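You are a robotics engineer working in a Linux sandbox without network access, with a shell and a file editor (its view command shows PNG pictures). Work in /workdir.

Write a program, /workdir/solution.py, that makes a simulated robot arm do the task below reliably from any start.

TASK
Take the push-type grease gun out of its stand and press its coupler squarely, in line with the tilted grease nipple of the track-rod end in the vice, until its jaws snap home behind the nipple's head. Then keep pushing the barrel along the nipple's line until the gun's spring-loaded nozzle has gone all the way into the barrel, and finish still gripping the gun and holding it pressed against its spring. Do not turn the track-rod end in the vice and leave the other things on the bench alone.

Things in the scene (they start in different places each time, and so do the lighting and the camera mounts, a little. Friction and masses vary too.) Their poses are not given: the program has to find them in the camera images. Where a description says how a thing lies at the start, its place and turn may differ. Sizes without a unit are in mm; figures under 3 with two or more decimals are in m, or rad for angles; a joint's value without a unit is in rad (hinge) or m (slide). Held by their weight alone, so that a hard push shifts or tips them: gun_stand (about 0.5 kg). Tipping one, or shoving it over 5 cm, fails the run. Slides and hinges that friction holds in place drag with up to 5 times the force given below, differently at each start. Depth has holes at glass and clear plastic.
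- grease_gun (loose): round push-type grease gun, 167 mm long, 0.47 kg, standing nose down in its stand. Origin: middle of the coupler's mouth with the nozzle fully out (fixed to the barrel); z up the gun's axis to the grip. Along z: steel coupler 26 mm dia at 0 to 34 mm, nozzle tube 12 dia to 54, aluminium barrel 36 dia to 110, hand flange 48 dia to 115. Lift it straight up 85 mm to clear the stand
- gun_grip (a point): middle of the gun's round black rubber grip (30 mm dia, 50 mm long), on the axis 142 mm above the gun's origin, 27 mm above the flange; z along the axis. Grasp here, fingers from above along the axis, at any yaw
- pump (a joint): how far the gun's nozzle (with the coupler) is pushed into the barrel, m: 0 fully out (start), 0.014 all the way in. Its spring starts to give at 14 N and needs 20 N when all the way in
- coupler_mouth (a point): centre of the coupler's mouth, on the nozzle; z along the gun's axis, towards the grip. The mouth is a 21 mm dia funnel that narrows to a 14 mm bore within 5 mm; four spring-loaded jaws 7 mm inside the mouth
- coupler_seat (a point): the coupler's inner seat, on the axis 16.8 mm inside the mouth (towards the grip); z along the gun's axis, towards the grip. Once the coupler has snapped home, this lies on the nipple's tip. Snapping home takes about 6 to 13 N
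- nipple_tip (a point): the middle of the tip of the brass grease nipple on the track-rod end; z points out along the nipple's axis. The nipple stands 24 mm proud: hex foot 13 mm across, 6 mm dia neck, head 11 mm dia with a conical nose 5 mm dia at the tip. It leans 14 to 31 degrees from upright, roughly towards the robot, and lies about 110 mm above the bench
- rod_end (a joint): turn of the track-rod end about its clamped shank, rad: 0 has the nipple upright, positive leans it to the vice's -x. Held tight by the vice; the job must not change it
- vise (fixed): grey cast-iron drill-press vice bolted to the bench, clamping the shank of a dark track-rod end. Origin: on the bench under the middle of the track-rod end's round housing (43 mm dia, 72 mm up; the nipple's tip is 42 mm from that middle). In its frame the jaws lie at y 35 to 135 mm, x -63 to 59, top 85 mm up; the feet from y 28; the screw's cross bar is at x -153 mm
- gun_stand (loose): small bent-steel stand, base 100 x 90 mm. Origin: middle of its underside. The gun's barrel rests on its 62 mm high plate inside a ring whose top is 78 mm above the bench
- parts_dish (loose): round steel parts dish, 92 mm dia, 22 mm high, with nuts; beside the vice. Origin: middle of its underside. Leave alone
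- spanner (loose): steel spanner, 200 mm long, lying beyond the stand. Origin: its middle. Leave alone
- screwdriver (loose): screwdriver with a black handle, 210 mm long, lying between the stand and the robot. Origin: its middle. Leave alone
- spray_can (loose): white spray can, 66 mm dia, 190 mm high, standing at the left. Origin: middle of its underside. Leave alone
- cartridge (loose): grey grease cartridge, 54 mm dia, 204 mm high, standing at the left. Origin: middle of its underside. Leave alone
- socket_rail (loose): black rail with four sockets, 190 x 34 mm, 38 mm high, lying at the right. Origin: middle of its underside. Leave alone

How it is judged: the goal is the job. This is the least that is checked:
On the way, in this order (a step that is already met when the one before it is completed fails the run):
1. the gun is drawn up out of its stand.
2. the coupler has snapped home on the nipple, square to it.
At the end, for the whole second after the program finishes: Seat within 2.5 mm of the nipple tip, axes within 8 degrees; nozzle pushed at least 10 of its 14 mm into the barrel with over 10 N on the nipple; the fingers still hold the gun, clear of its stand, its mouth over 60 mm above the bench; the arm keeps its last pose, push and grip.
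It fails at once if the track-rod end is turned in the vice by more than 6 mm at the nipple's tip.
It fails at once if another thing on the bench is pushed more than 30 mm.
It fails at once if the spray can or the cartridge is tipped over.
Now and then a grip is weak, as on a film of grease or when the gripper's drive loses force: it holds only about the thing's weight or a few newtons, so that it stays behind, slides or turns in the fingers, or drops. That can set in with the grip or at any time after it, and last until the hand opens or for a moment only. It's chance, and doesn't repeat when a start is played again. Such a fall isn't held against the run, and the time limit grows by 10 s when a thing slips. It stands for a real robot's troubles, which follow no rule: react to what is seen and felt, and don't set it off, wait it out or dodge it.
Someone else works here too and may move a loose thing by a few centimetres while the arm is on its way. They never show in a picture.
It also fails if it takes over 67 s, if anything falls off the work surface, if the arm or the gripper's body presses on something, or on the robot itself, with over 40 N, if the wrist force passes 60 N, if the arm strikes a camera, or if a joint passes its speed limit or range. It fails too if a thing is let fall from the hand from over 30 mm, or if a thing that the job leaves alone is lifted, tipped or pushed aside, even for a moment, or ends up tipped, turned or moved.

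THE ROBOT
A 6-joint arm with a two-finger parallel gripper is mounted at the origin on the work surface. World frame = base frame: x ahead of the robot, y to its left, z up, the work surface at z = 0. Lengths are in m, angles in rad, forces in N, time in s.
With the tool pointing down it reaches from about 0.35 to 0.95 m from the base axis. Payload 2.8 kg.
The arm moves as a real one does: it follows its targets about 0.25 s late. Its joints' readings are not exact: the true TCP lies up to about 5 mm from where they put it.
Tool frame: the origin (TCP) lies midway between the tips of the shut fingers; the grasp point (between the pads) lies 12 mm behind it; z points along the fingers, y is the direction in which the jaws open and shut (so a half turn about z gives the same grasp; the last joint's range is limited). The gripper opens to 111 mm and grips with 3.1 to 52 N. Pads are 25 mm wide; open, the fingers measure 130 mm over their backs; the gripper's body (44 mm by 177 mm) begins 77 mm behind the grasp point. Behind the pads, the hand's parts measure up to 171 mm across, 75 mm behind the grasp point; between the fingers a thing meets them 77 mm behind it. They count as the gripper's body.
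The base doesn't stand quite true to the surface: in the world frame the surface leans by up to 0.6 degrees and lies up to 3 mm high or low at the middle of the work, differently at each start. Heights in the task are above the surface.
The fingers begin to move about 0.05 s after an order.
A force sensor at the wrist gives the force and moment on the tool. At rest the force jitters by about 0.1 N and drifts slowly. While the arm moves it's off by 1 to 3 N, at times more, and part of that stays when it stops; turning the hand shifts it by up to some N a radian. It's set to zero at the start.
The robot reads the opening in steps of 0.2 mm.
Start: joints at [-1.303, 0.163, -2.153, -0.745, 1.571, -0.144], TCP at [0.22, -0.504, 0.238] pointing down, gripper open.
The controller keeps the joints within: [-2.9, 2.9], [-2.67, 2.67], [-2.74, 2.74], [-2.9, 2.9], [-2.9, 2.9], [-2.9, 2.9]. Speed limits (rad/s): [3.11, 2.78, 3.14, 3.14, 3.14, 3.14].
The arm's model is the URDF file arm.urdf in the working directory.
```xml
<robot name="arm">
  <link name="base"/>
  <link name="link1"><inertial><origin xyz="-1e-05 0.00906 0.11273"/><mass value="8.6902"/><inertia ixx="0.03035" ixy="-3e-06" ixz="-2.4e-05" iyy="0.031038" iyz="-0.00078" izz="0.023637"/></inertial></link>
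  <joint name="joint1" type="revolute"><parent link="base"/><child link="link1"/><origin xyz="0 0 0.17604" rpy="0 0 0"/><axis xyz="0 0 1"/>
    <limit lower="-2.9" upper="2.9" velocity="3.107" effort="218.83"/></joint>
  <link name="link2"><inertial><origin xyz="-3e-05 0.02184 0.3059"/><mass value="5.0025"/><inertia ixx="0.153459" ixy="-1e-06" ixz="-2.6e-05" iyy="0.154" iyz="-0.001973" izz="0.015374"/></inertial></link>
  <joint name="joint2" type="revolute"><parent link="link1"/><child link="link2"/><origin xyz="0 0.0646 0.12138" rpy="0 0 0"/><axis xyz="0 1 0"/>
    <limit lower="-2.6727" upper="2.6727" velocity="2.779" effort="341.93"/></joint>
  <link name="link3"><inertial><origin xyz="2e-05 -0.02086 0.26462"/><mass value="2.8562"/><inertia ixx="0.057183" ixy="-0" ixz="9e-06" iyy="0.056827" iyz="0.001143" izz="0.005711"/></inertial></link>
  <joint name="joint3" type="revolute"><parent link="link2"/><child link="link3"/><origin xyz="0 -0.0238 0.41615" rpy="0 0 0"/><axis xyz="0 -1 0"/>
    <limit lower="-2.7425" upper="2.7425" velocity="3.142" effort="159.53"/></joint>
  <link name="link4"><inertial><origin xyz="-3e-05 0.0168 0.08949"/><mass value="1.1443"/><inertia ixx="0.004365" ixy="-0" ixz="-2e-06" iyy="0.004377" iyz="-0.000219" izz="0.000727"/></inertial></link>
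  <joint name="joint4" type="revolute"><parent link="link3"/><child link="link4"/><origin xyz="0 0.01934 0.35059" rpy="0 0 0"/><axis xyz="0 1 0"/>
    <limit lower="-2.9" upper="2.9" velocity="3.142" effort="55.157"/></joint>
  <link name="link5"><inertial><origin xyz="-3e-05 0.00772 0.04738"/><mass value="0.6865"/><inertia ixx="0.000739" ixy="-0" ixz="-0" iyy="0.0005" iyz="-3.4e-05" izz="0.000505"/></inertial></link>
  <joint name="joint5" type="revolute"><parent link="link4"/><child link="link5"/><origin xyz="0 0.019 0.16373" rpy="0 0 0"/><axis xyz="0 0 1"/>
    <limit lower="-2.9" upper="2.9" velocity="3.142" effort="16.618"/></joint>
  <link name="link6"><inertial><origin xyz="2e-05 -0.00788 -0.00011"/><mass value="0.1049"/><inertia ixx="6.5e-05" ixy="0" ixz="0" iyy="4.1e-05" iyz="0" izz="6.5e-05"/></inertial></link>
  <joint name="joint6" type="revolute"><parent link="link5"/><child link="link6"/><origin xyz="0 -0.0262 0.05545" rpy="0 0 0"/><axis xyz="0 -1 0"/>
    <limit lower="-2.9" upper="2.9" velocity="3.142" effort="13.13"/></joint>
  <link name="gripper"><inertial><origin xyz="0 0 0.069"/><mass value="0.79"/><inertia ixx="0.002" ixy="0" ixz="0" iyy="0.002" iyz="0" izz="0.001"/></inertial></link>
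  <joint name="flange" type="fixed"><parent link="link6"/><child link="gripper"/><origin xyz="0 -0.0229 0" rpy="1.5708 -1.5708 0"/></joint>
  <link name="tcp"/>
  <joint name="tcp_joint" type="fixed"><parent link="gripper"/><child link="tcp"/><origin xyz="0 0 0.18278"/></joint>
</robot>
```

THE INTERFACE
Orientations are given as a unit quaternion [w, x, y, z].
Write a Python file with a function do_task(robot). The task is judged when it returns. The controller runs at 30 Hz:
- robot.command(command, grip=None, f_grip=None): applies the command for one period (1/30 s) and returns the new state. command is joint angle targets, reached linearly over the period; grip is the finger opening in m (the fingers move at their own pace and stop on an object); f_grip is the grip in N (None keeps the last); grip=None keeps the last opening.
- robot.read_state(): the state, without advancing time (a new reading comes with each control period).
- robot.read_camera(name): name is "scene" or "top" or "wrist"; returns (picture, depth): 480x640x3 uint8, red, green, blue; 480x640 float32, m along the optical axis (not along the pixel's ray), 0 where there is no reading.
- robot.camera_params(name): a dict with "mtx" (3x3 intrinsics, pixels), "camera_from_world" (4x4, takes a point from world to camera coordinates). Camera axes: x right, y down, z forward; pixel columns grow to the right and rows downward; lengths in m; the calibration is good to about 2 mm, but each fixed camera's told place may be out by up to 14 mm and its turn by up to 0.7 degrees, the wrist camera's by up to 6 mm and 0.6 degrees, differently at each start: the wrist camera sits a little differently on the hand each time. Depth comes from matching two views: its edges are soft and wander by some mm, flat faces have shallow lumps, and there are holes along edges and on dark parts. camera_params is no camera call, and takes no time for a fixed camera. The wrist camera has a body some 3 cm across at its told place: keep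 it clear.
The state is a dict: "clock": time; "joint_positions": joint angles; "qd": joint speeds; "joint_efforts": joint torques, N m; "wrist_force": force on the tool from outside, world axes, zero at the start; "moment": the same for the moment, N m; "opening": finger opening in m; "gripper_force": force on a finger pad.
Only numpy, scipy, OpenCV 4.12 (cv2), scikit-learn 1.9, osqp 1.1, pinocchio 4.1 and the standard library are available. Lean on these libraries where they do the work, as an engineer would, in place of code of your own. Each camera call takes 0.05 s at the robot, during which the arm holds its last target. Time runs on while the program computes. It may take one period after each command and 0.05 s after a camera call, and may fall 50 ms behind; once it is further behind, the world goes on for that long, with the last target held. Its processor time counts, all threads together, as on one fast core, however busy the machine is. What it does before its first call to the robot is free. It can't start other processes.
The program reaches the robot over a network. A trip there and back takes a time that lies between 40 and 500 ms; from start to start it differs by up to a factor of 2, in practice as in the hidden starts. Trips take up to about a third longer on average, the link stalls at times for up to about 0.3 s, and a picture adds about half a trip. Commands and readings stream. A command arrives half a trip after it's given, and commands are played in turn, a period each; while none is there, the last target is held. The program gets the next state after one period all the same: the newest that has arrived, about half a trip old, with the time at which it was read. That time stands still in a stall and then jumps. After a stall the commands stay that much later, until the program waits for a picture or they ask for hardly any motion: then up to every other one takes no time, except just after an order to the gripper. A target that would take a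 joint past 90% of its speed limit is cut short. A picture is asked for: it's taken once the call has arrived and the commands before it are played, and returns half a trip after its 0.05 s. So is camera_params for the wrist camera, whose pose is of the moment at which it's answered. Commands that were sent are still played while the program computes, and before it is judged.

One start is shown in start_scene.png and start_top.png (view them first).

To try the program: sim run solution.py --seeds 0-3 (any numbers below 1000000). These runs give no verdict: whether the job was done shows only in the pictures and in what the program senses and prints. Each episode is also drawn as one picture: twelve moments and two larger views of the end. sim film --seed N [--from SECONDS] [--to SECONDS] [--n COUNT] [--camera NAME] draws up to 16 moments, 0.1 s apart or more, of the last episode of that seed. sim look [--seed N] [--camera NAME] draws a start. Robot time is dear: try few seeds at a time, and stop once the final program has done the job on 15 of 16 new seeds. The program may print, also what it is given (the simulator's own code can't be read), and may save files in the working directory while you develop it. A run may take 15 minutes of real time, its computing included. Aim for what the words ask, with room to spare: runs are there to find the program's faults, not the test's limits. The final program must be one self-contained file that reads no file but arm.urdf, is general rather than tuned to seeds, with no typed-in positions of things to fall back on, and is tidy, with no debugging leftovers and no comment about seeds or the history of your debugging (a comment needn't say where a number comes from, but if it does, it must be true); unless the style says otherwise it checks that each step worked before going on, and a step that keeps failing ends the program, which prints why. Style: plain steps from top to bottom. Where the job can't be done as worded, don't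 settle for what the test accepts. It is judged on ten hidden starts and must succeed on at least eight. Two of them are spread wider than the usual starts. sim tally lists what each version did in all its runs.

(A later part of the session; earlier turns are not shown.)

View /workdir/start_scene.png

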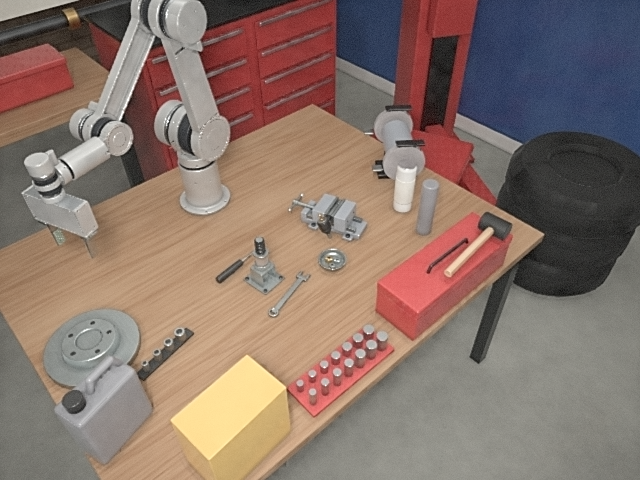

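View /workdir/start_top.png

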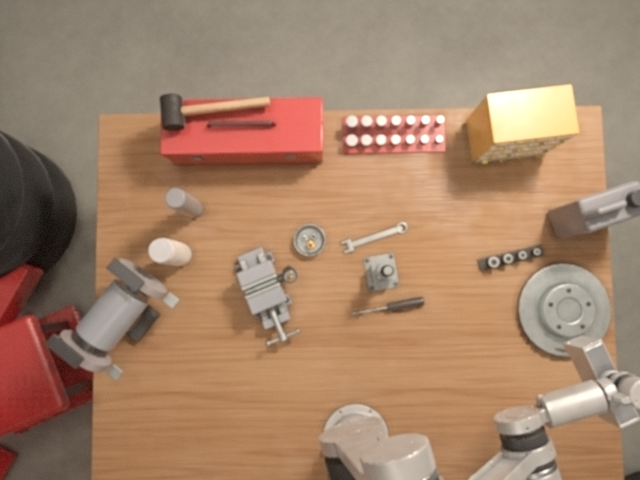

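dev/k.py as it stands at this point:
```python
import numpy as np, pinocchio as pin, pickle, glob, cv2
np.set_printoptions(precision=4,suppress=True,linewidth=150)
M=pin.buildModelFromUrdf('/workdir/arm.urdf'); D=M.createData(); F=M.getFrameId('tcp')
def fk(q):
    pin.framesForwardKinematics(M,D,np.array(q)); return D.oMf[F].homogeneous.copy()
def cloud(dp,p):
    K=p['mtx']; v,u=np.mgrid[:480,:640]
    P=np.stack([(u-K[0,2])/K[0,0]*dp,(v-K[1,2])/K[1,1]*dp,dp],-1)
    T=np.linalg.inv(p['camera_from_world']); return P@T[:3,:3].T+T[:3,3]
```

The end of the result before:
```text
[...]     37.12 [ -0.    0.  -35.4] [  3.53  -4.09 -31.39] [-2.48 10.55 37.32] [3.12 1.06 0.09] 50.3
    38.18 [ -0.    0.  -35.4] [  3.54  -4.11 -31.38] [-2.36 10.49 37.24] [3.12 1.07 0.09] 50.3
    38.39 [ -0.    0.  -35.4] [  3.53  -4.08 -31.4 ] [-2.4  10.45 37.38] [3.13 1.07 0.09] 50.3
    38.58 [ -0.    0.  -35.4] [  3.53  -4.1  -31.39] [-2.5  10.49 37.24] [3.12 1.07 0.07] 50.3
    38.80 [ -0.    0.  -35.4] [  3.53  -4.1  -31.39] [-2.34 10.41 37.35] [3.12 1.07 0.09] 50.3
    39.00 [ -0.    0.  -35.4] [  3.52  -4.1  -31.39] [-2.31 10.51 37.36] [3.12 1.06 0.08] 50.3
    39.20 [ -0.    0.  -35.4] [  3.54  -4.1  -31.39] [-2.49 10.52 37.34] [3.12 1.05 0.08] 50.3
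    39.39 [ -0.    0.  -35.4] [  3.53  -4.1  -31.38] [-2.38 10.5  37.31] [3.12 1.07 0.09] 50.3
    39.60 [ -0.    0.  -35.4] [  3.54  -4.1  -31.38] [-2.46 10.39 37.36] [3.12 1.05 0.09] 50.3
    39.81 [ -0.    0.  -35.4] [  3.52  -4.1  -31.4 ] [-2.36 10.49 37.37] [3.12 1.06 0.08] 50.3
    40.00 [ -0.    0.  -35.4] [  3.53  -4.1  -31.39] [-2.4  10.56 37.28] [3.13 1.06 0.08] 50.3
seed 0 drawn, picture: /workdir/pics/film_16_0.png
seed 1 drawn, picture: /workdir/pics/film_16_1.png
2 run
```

```bash
cd /workdir/dev; cat > a4.py <<'E'
from k import *
np.set_printoptions(precision=2)
d=pickle.load(open('e2_6482.pkl','rb'))
for q,s in d['log'][::5]:
    if 12<s['clock']<24.5: print('%.2f'%s['clock'],fk(q)[:3,3]*1e3,(fk(s['joint_positions'])-fk(q))[:3,3]*1e3,(s['joint_positions']-q)*1e3,s['wrist_force'],'%.1f'%(s['opening']*1e3))
print(d['h0'][4])
E
python a4.py; cd ..; sim film --seed 0 --from 14 --to 24 --n 12
```

```text
12.03 [ 583.66 -194.38  131.95] [-0.29  0.11  7.81] [ -0.04 -18.72   5.24  26.28  -0.01  -0.03] [-2.85 -1.34 -0.83] 111.0
12.22 [ 583.66 -194.38  131.95] [-0.19  0.08  1.68] [-0.01 -4.39  1.36  7.09  0.01 -0.02] [-2.55 -0.71  0.05] 111.0
12.39 [ 583.66 -194.38  131.95] [ 0.16 -0.07  1.02] [ 0.01 -1.96  0.42  1.59 -0.   -0.  ] [-2.84 -0.26  0.05] 111.0
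12.55 [ 583.66 -194.38  131.95] [ 0.16 -0.06  0.65] [ 0.02 -1.09  0.15  0.37  0.    0.  ] [-2.66 -0.2   0.24] 111.0
12.72 [ 583.66 -194.38  131.95] [ 0.05 -0.02  0.2 ] [ 0.01 -0.34  0.03  0.08  0.   -0.01] [-2.61 -0.35  0.14] 111.0
12.89 [ 583.66 -194.38  131.95] [ 0.03 -0.    0.09] [ 0.02 -0.13  0.01 -0.01 -0.01  0.01] [-2.58 -0.38  0.08] 110.5
13.06 [ 583.66 -194.38  131.95] [0.02 0.01 0.04] [ 0.03 -0.06  0.   -0.   -0.01  0.01] [-2.49 -0.39  0.07] 93.6
13.22 [ 583.66 -194.38  131.95] [0.02 0.01 0.03] [ 0.03 -0.03  0.02 -0.01 -0.   -0.01] [-2.55 -0.46  0.12] 73.3
13.38 [ 583.66 -194.38  131.95] [0.01 0.02 0.  ] [ 0.03 -0.01 -0.01 -0.01  0.    0.  ] [-2.46 -0.39  0.08] 54.9
13.55 [ 583.66 -194.38  131.95] [ 0.   -0.    0.01] [-0.   -0.01 -0.   -0.01 -0.01  0.  ] [-2.54 -0.39  0.1 ] 33.3
13.72 [ 583.66 -194.38  131.95] [ 0.02 -0.    0.02] [ 0.01 -0.    0.02 -0.04 -0.   -0.02] [-2.71 -1.04  1.24] 29.2
13.89 [ 583.65 -194.38  133.48] [ 0.03 -0.01 -1.49] [ 0.02  3.49 -0.78 -4.37 -0.03  0.  ] [-2.56 -0.96  1.15] 29.2
14.04 [ 583.66 -194.38  145.62] [  0.02  -0.01 -13.64] [  0.01  31.09  -7.78 -38.96  -0.03  -0.01] [-2.63 -0.92  1.23] 29.2
14.21 [ 583.66 -194.38  171.34] [  0.02  -0.02 -39.36] [  -0.     87.02  -26.22 -113.33   -0.03    0.02] [-2.6  -0.99  1.3 ] 29.2
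14.38 [ 583.66 -194.38  204.81] [  0.02  -0.02 -72.83] [  -0.    153.99  -57.51 -211.58   -0.03   -0.  ] [-2.63 -1.01  1.16] 29.2
14.53 [ 583.66 -194.38  236.25] [  -2.26    1.1  -103.89] [   0.01  204.35  -94.27 -289.79   -0.01   -0.  ] [-2.64 -0.02 -6.23] 29.2
14.72 [ 583.66 -194.38  256.86] [  -3.75    1.82 -106.29] [   0.01  193.62 -113.16 -294.76    0.      0.  ] [-2.69 -1.54 -5.88] 29.2
14.88 [ 583.66 -194.38  263.75] [ -2.57   1.26 -84.18] [   0.03  144.79  -99.54 -235.98   -0.     -0.  ] [-3.38 -1.97 -6.98] 29.2
15.06 [ 583.7  -193.62  263.75] [ -1.9    0.15 -50.68] [  -1.36   81.57  -64.74 -139.96    0.59   -1.43] [-3.1  -0.3  -4.01] 29.2
15.22 [ 584.26 -182.05  260.77] [ -2.19 -11.55 -22.04] [-22.35  39.62 -12.89 -38.34   9.47 -23.18] [-2.24 -0.39 -5.26] 29.2
15.38 [ 583.95 -149.74  253.05] [ -1.73 -43.94   1.11] [-81.11  22.4   69.87  89.46  34.35 -84.05] [-2.16 -1.19 -4.62] 29.2
15.56 [577.36 -96.46 242.33] [  5.64 -97.08  18.07] [-178.87   26.74  184.65  247.3    76.03 -184.42] [-2.69 -1.6  -5.27] 29.2
15.72 [557.84 -30.61 232.79] [  27.28 -156.46   29.2 ] [-294.95   40.19  318.54  425.55  127.61 -303.75] [-1.96 -1.36 -4.18] 29.2
15.88 [523.54  34.2  228.38] [  61.95 -201.03   29.22] [-397.9    52.07  426.65  569.42  169.57 -409.44] [-1.62 -1.64 -6.02] 29.2
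16.06 [480.83  85.73 230.26] [ 101.53 -206.76   17.17] [-446.31   58.25  477.82  638.17  189.9  -458.7 ] [-0.28 -2.59 -4.86] 29.2
16.23 [441.09 118.92 236.06] [ 128.84 -180.97    1.09] [-440.78   57.51  472.13  631.07  188.12 -453.08] [-0.48 -1.79 -7.04] 29.2
16.37 [413.97 135.94 241.74] [ 134.61 -142.79  -11.03] [-396.76   51.72  425.9   569.82  170.33 -408.35] [-1.4  -3.46 -6.67] 29.2
16.56 [402.46 142.02 244.54] [104.78 -83.11 -16.13] [-274.49   35.73  296.97  397.92  119.71 -283.43] [-3.28 -0.73 -7.23] 29.2
16.73 [401.13 142.68 244.88] [ 66.16 -41.86 -13.29] [-162.48   21.01  178.67  240.52   73.6  -169.53] [-3.19  3.07 -6.77] 29.2
16.89 [401.13 142.68 244.88] [ 36.07 -18.42  -8.18] [-83.86  10.74  95.9  129.11  40.31 -88.66] [-0.71 -0.52 -6.15] 29.2
17.05 [401.13 142.68 244.88] [19.17 -4.52 -1.02] [-33.41   4.3   50.57  57.76  19.29 -37.03] [-1.94 -1.08 -5.93] 29.2
17.23 [401.13 142.68 244.88] [13.54  2.34  6.38] [ -8.27   1.    33.77  17.97   6.46 -10.54] [-1.88 -0.55 -6.79] 29.2
17.38 [401.13 142.68 244.88] [11.98  3.38  8.28] [-2.86  0.53 28.54  6.25  2.4  -3.18] [-1.92 -0.78 -7.06] 29.2
17.55 [401.13 142.68 244.88] [11.4   3.58  8.96] [-1.21  0.32 26.46  1.89  0.84 -0.72] [-1.88 -0.66 -7.14] 29.2
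17.72 [401.13 142.68 244.88] [11.18  3.69  9.2 ] [-0.54  0.12 25.8   0.64  0.3  -0.16] [-2.27 -0.57 -7.  ] 29.2
17.88 [401.13 142.68 244.88] [11.08  3.77  9.26] [-0.22  0.05 25.55  0.25  0.15 -0.01] [-1.99 -0.6  -6.94] 29.2
18.05 [401.13 142.68 244.88] [11.03  3.81  9.29] [-0.07  0.03 25.45  0.1   0.08 -0.  ] [-1.95 -0.67 -6.86] 29.2
18.20 [401.13 142.68 244.88] [11.01  3.82  9.29] [-0.01  0.01 25.4   0.05  0.04 -0.01] [-1.94 -0.66 -6.94] 29.2
18.38 [401.13 142.68 244.88] [11.03  3.82  9.32] [-0.    0.01 25.43 -0.    0.01  0.  ] [-1.96 -0.61 -6.85] 29.2
18.56 [401.13 142.68 244.88] [11.01  3.81  9.3 ] [-0.    0.01 25.4   0.03 -0.01 -0.  ] [-2.02 -0.7  -6.85] 29.2
20.07 [401.16 142.66 244.86] [10.99  3.83  9.33] [ 0.06 -0.17 25.4   0.21  0.01  0.06] [-1.86 -0.69 -6.9 ] 29.2
20.23 [404.4  140.17 242.08] [ 7.76  6.32 12.12] [  9.07 -24.91  24.92  27.32  -2.03   8.34] [-1.88 -0.68 -6.91] 29.2
20.40 [413.43 133.25 234.36] [-1.28 13.23 19.82] [ 33.58 -92.37  21.47  99.23  -7.55  30.78] [-1.97 -0.67 -6.88] 29.2
20.56 [421.64 126.95 227.33] [-9.48 19.55 26.89] [  55.22 -151.45   15.81  159.34  -12.44   50.45] [-2.06 -0.69 -7.64] 29.2
20.72 [423.71 125.37 225.57] [-9.91 21.69 31.49] [  60.51 -161.02   14.04  156.52  -13.63   52.58] [-2.27 -0.29 -6.53] 29.2
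20.90 [424.68 124.96 223.69] [-5.2  16.47 24.94] [  45.46 -120.28   13.63  116.64  -12.98   36.77] [-1.99 -0.58 -7.55] 29.2
21.06 [428.05 123.55 217.15] [-3.17 11.09 20.96] [  31.38 -106.57   11.4   106.77  -11.11   25.6 ] [-1.95 -1.33 -6.95] 29.2
21.23 [430.65 122.46 212.1 ] [-2.33  7.22 19.43] [  20.95 -103.62    9.    104.53   -8.17   18.12] [-0.97 -0.79 -6.78] 29.2
21.39 [430.91 122.35 211.61] [-0.73  5.45 19.25] [ 15.18 -94.1    8.73  89.74  -6.17  13.71] [-2.17 -0.1  -6.31] 29.2
21.55 [430.91 122.35 211.61] [ 1.21  3.95 14.85] [  9.73 -65.43   8.77  60.    -3.96   8.83] [-2.84  0.21 -6.07] 29.2
21.73 [430.91 122.35 211.61] [2.72 1.92 5.25] [  3.3  -20.44   8.77  22.61  -1.5    3.33] [-1.64 -0.23 -6.74] 29.2
21.88 [430.91 122.35 211.61] [3.37 1.22 2.44] [ 0.98 -4.91  8.79  7.91 -0.55  1.2 ] [-1.8  -0.62 -6.61] 29.2
22.05 [430.91 122.35 211.61] [3.96 1.15 3.2 ] [ 0.29 -2.66  8.83  1.72 -0.17  0.3 ] [-1.98 -0.4  -6.34] 29.2
22.23 [430.91 122.35 211.61] [4.02 1.12 3.04] [ 0.14 -1.46  8.81  0.35 -0.04  0.07] [-1.92 -0.39 -6.52] 29.2
22.40 [430.91 122.35 211.61] [3.98 1.08 2.66] [ 0.05 -0.42  8.8   0.04 -0.02  0.01] [-2.04 -0.2  -6.32] 29.2
22.57 [430.91 122.35 211.61] [3.99 1.07 2.6 ] [ 0.03 -0.19  8.83 -0.1  -0.02 -0.01] [-2.02 -0.24 -6.01] 29.2
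22.71 [430.91 122.35 211.61] [3.97 1.06 2.56] [ 0.01 -0.11  8.8  -0.11 -0.01 -0.  ] [-1.98 -0.13 -5.91] 29.2
22.89 [430.91 122.35 211.61] [3.98 1.06 2.55] [ 0.01 -0.06  8.82 -0.13  0.   -0.01] [-2.08 -0.03 -5.74] 29.2
23.06 [430.91 122.35 211.61] [3.48 0.93 2.22] [ 0.02 -0.03  7.71 -0.14  0.01 -0.  ] [-2.69 -0.3  -5.02] 29.2
23.23 [430.91 122.35 211.61] [3.43 0.91 2.2 ] [ 0.01 -0.05  7.59 -0.14  0.    0.  ] [-2.44 -0.1  -5.18] 29.2
24.32 [431.   122.32 211.43] [3.35 0.95 2.38] [ 0.17 -1.21  7.51  0.96 -0.07  0.15] [-2.38 -0.17 -5.21] 29.2
24.49 [431.22 122.22 210.99] [3.12 1.05 2.81] [ 0.6  -4.06  7.26  3.71 -0.25  0.54] [-2.3  -0.2  -5.17] 29.2
[ 0.33  0.16 -2.77 -1.74  1.24  0.69]
picture: /workdir/pics/part_0_0.png
```

View /workdir/pics/part_0_0.png

```bash
cd /workdir/dev; cp ../arm.urdf .; cat > a5.py <<'E'
import numpy as np
exec(open('base.py').read())
np.set_printoptions(precision=2,suppress=True,linewidth=150)
V=[(.5945,-.3015,-18),(.5255,.0915,-24),(.5165,.2505,-6),(.5525,-.1185,6),(.5645,.1605,18),(.5075,-.1755,24),(.6095,.1305,-6),(.4415,-.0675,-12),(.6335,-.2235,12),(.5855,.2385,-24),(.3935,.3075,-24),(.5825,.1905,-18),(.40,0,0)]
Z=np.array([0,0,1.])
for x,y,a in V:
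    a=np.radians(a); X=np.array([np.cos(a),np.sin(a),0]); out=[]
    for lean in (14,22,31):
        l=np.radians(lean); n=np.cos(l)*Z-np.sin(l)*X
        T=pose(np.array([x,y,.072])+n*(.042+.125+.01),-n,X)
        q=ik(T,np.array([np.arctan2(y,x),.2,-2.2,-1,1.57,0])); out.append(q[2])
    q2=ik(T,np.array([np.arctan2(y,x),.3,-1.8,2.4,-1.57,3.1]))
    print(x,y,np.array(out),q,q2)
for r in (.4,.5,.6,.7):
  for z in (.13,.3): print(r,z,ik(pose([r,0,z],-Z,[1,0,0]),np.array([0,.5,-1.5,2.4,-1.57,3.1])))
E
python a5.py
```

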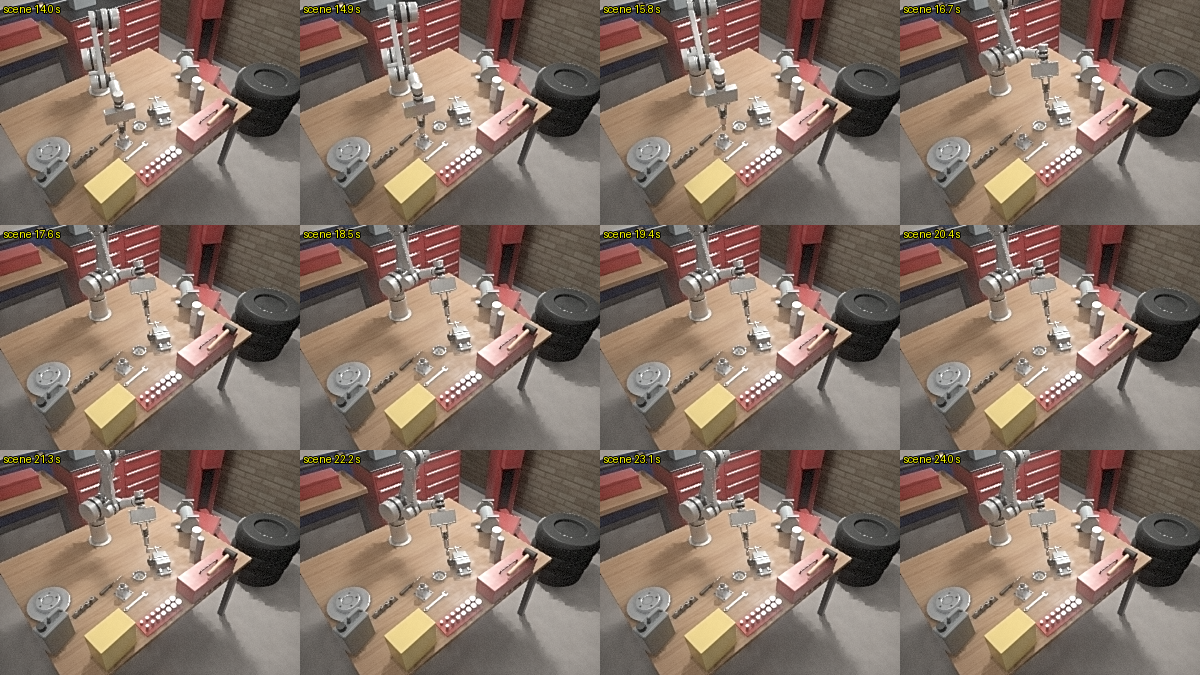

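```text
0.5945 -0.3015 [-2.15 -2.31 -2.47] [-0.71  0.5  -2.47 -1.9   1.77 -0.35] [-0.71  0.8  -0.94  2.47 -1.77  2.79]
0.5255 0.0915 [-2.46 -2.59 -2.72] [ 0.28  0.4  -2.72 -1.98  1.23  0.62] [ 0.28  0.61 -1.32  2.35 -1.23  3.76]
0.5165 0.2505 [-2.36 -2.5  -2.62] [ 0.53  0.43 -2.62 -1.93  1.26  0.56] [ 0.53  0.69 -1.17  2.4  -1.26  3.71]
0.5525 -0.1185 [-2.41 -2.58 -2.74] [-0.6   0.39 -2.74 -1.99  1.91 -0.63] [-0.6   0.6  -1.34  2.34 -1.91  2.51]
0.5645 0.1605 [-2.37 -2.54 -2.7 ] [ 0.04  0.5  -2.7  -2.16  1.71 -0.23] [ 0.04  0.58 -1.33  2.28 -1.71  2.91]
0.5075 -0.1755 [-2.4  -2.51 -2.62] [-0.89  0.11 -2.62 -1.32  2.09 -1.26] [-0.89  0.79 -1.18  2.59 -2.09  1.88]
0.6095 0.1305 [-2.26 -2.41 -2.55] [ 0.18  0.5  -2.55 -2.01  1.43  0.24] [ 0.18  0.71 -1.1   2.38 -1.43  3.39]
0.4415 -0.0675 [-2.72 -2.92 -3.1 ] [-0.44  0.75 -3.1  -2.8   1.69 -0.19] [-0.44  0.25 -1.82  2.12 -1.69  2.94]
0.6335 -0.2235 [-2.08 -2.23 -2.37] [-0.72  0.42 -2.37 -1.56  1.99 -0.85] [-0.72  1.02 -0.61  2.74 -1.99  2.29]
0.5855 0.2385 [-2.14 -2.25 -2.35] [ 0.53  0.42 -2.35 -1.54  1.14  0.88] [ 0.53  1.04 -0.56  2.77 -1.14  4.02]
0.3935 0.3075 [-2.42 -2.48 -2.54] [ 0.92  0.16 -2.54 -1.26  1.05  1.3 ] [ 0.92  0.87 -1.02  2.68 -1.05  4.44]
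0.5825 0.1905 [-2.24 -2.37 -2.48] [ 0.42  0.43 -2.48 -1.77  1.22  0.65] [ 0.42  0.83 -0.92  2.53 -1.22  3.8 ]
0.4 0 [-2.81 -3.02 -3.18] [-0.41  0.07 -3.18 -2.19  1.78 -0.36] [-0.43  0.16 -1.96  2.1  -1.79  2.77]
0.4 0.13 [-0.2   0.89 -1.29  2.54 -1.57  2.94]
0.4 0.3 [-0.2   0.71 -1.1   2.91 -1.57  2.94]
0.5 0.13 [-0.16  1.15 -0.74  2.83 -1.57  2.98]
0.5 0.3 [-0.16  1.06 -0.41  3.23 -1.57  2.98]
0.6 0.13 [-0.13  1.49 -0.01  3.22 -1.57  3.01]
0.6 0.3 [-0.13  1.28 -0.02  3.41 -1.57  3.01]
0.7 0.13 [-0.12  1.49 -0.02  3.2  -1.57  3.03]
0.7 0.3 [-0.12  1.31 -0.03  3.37 -1.57  3.03]
```

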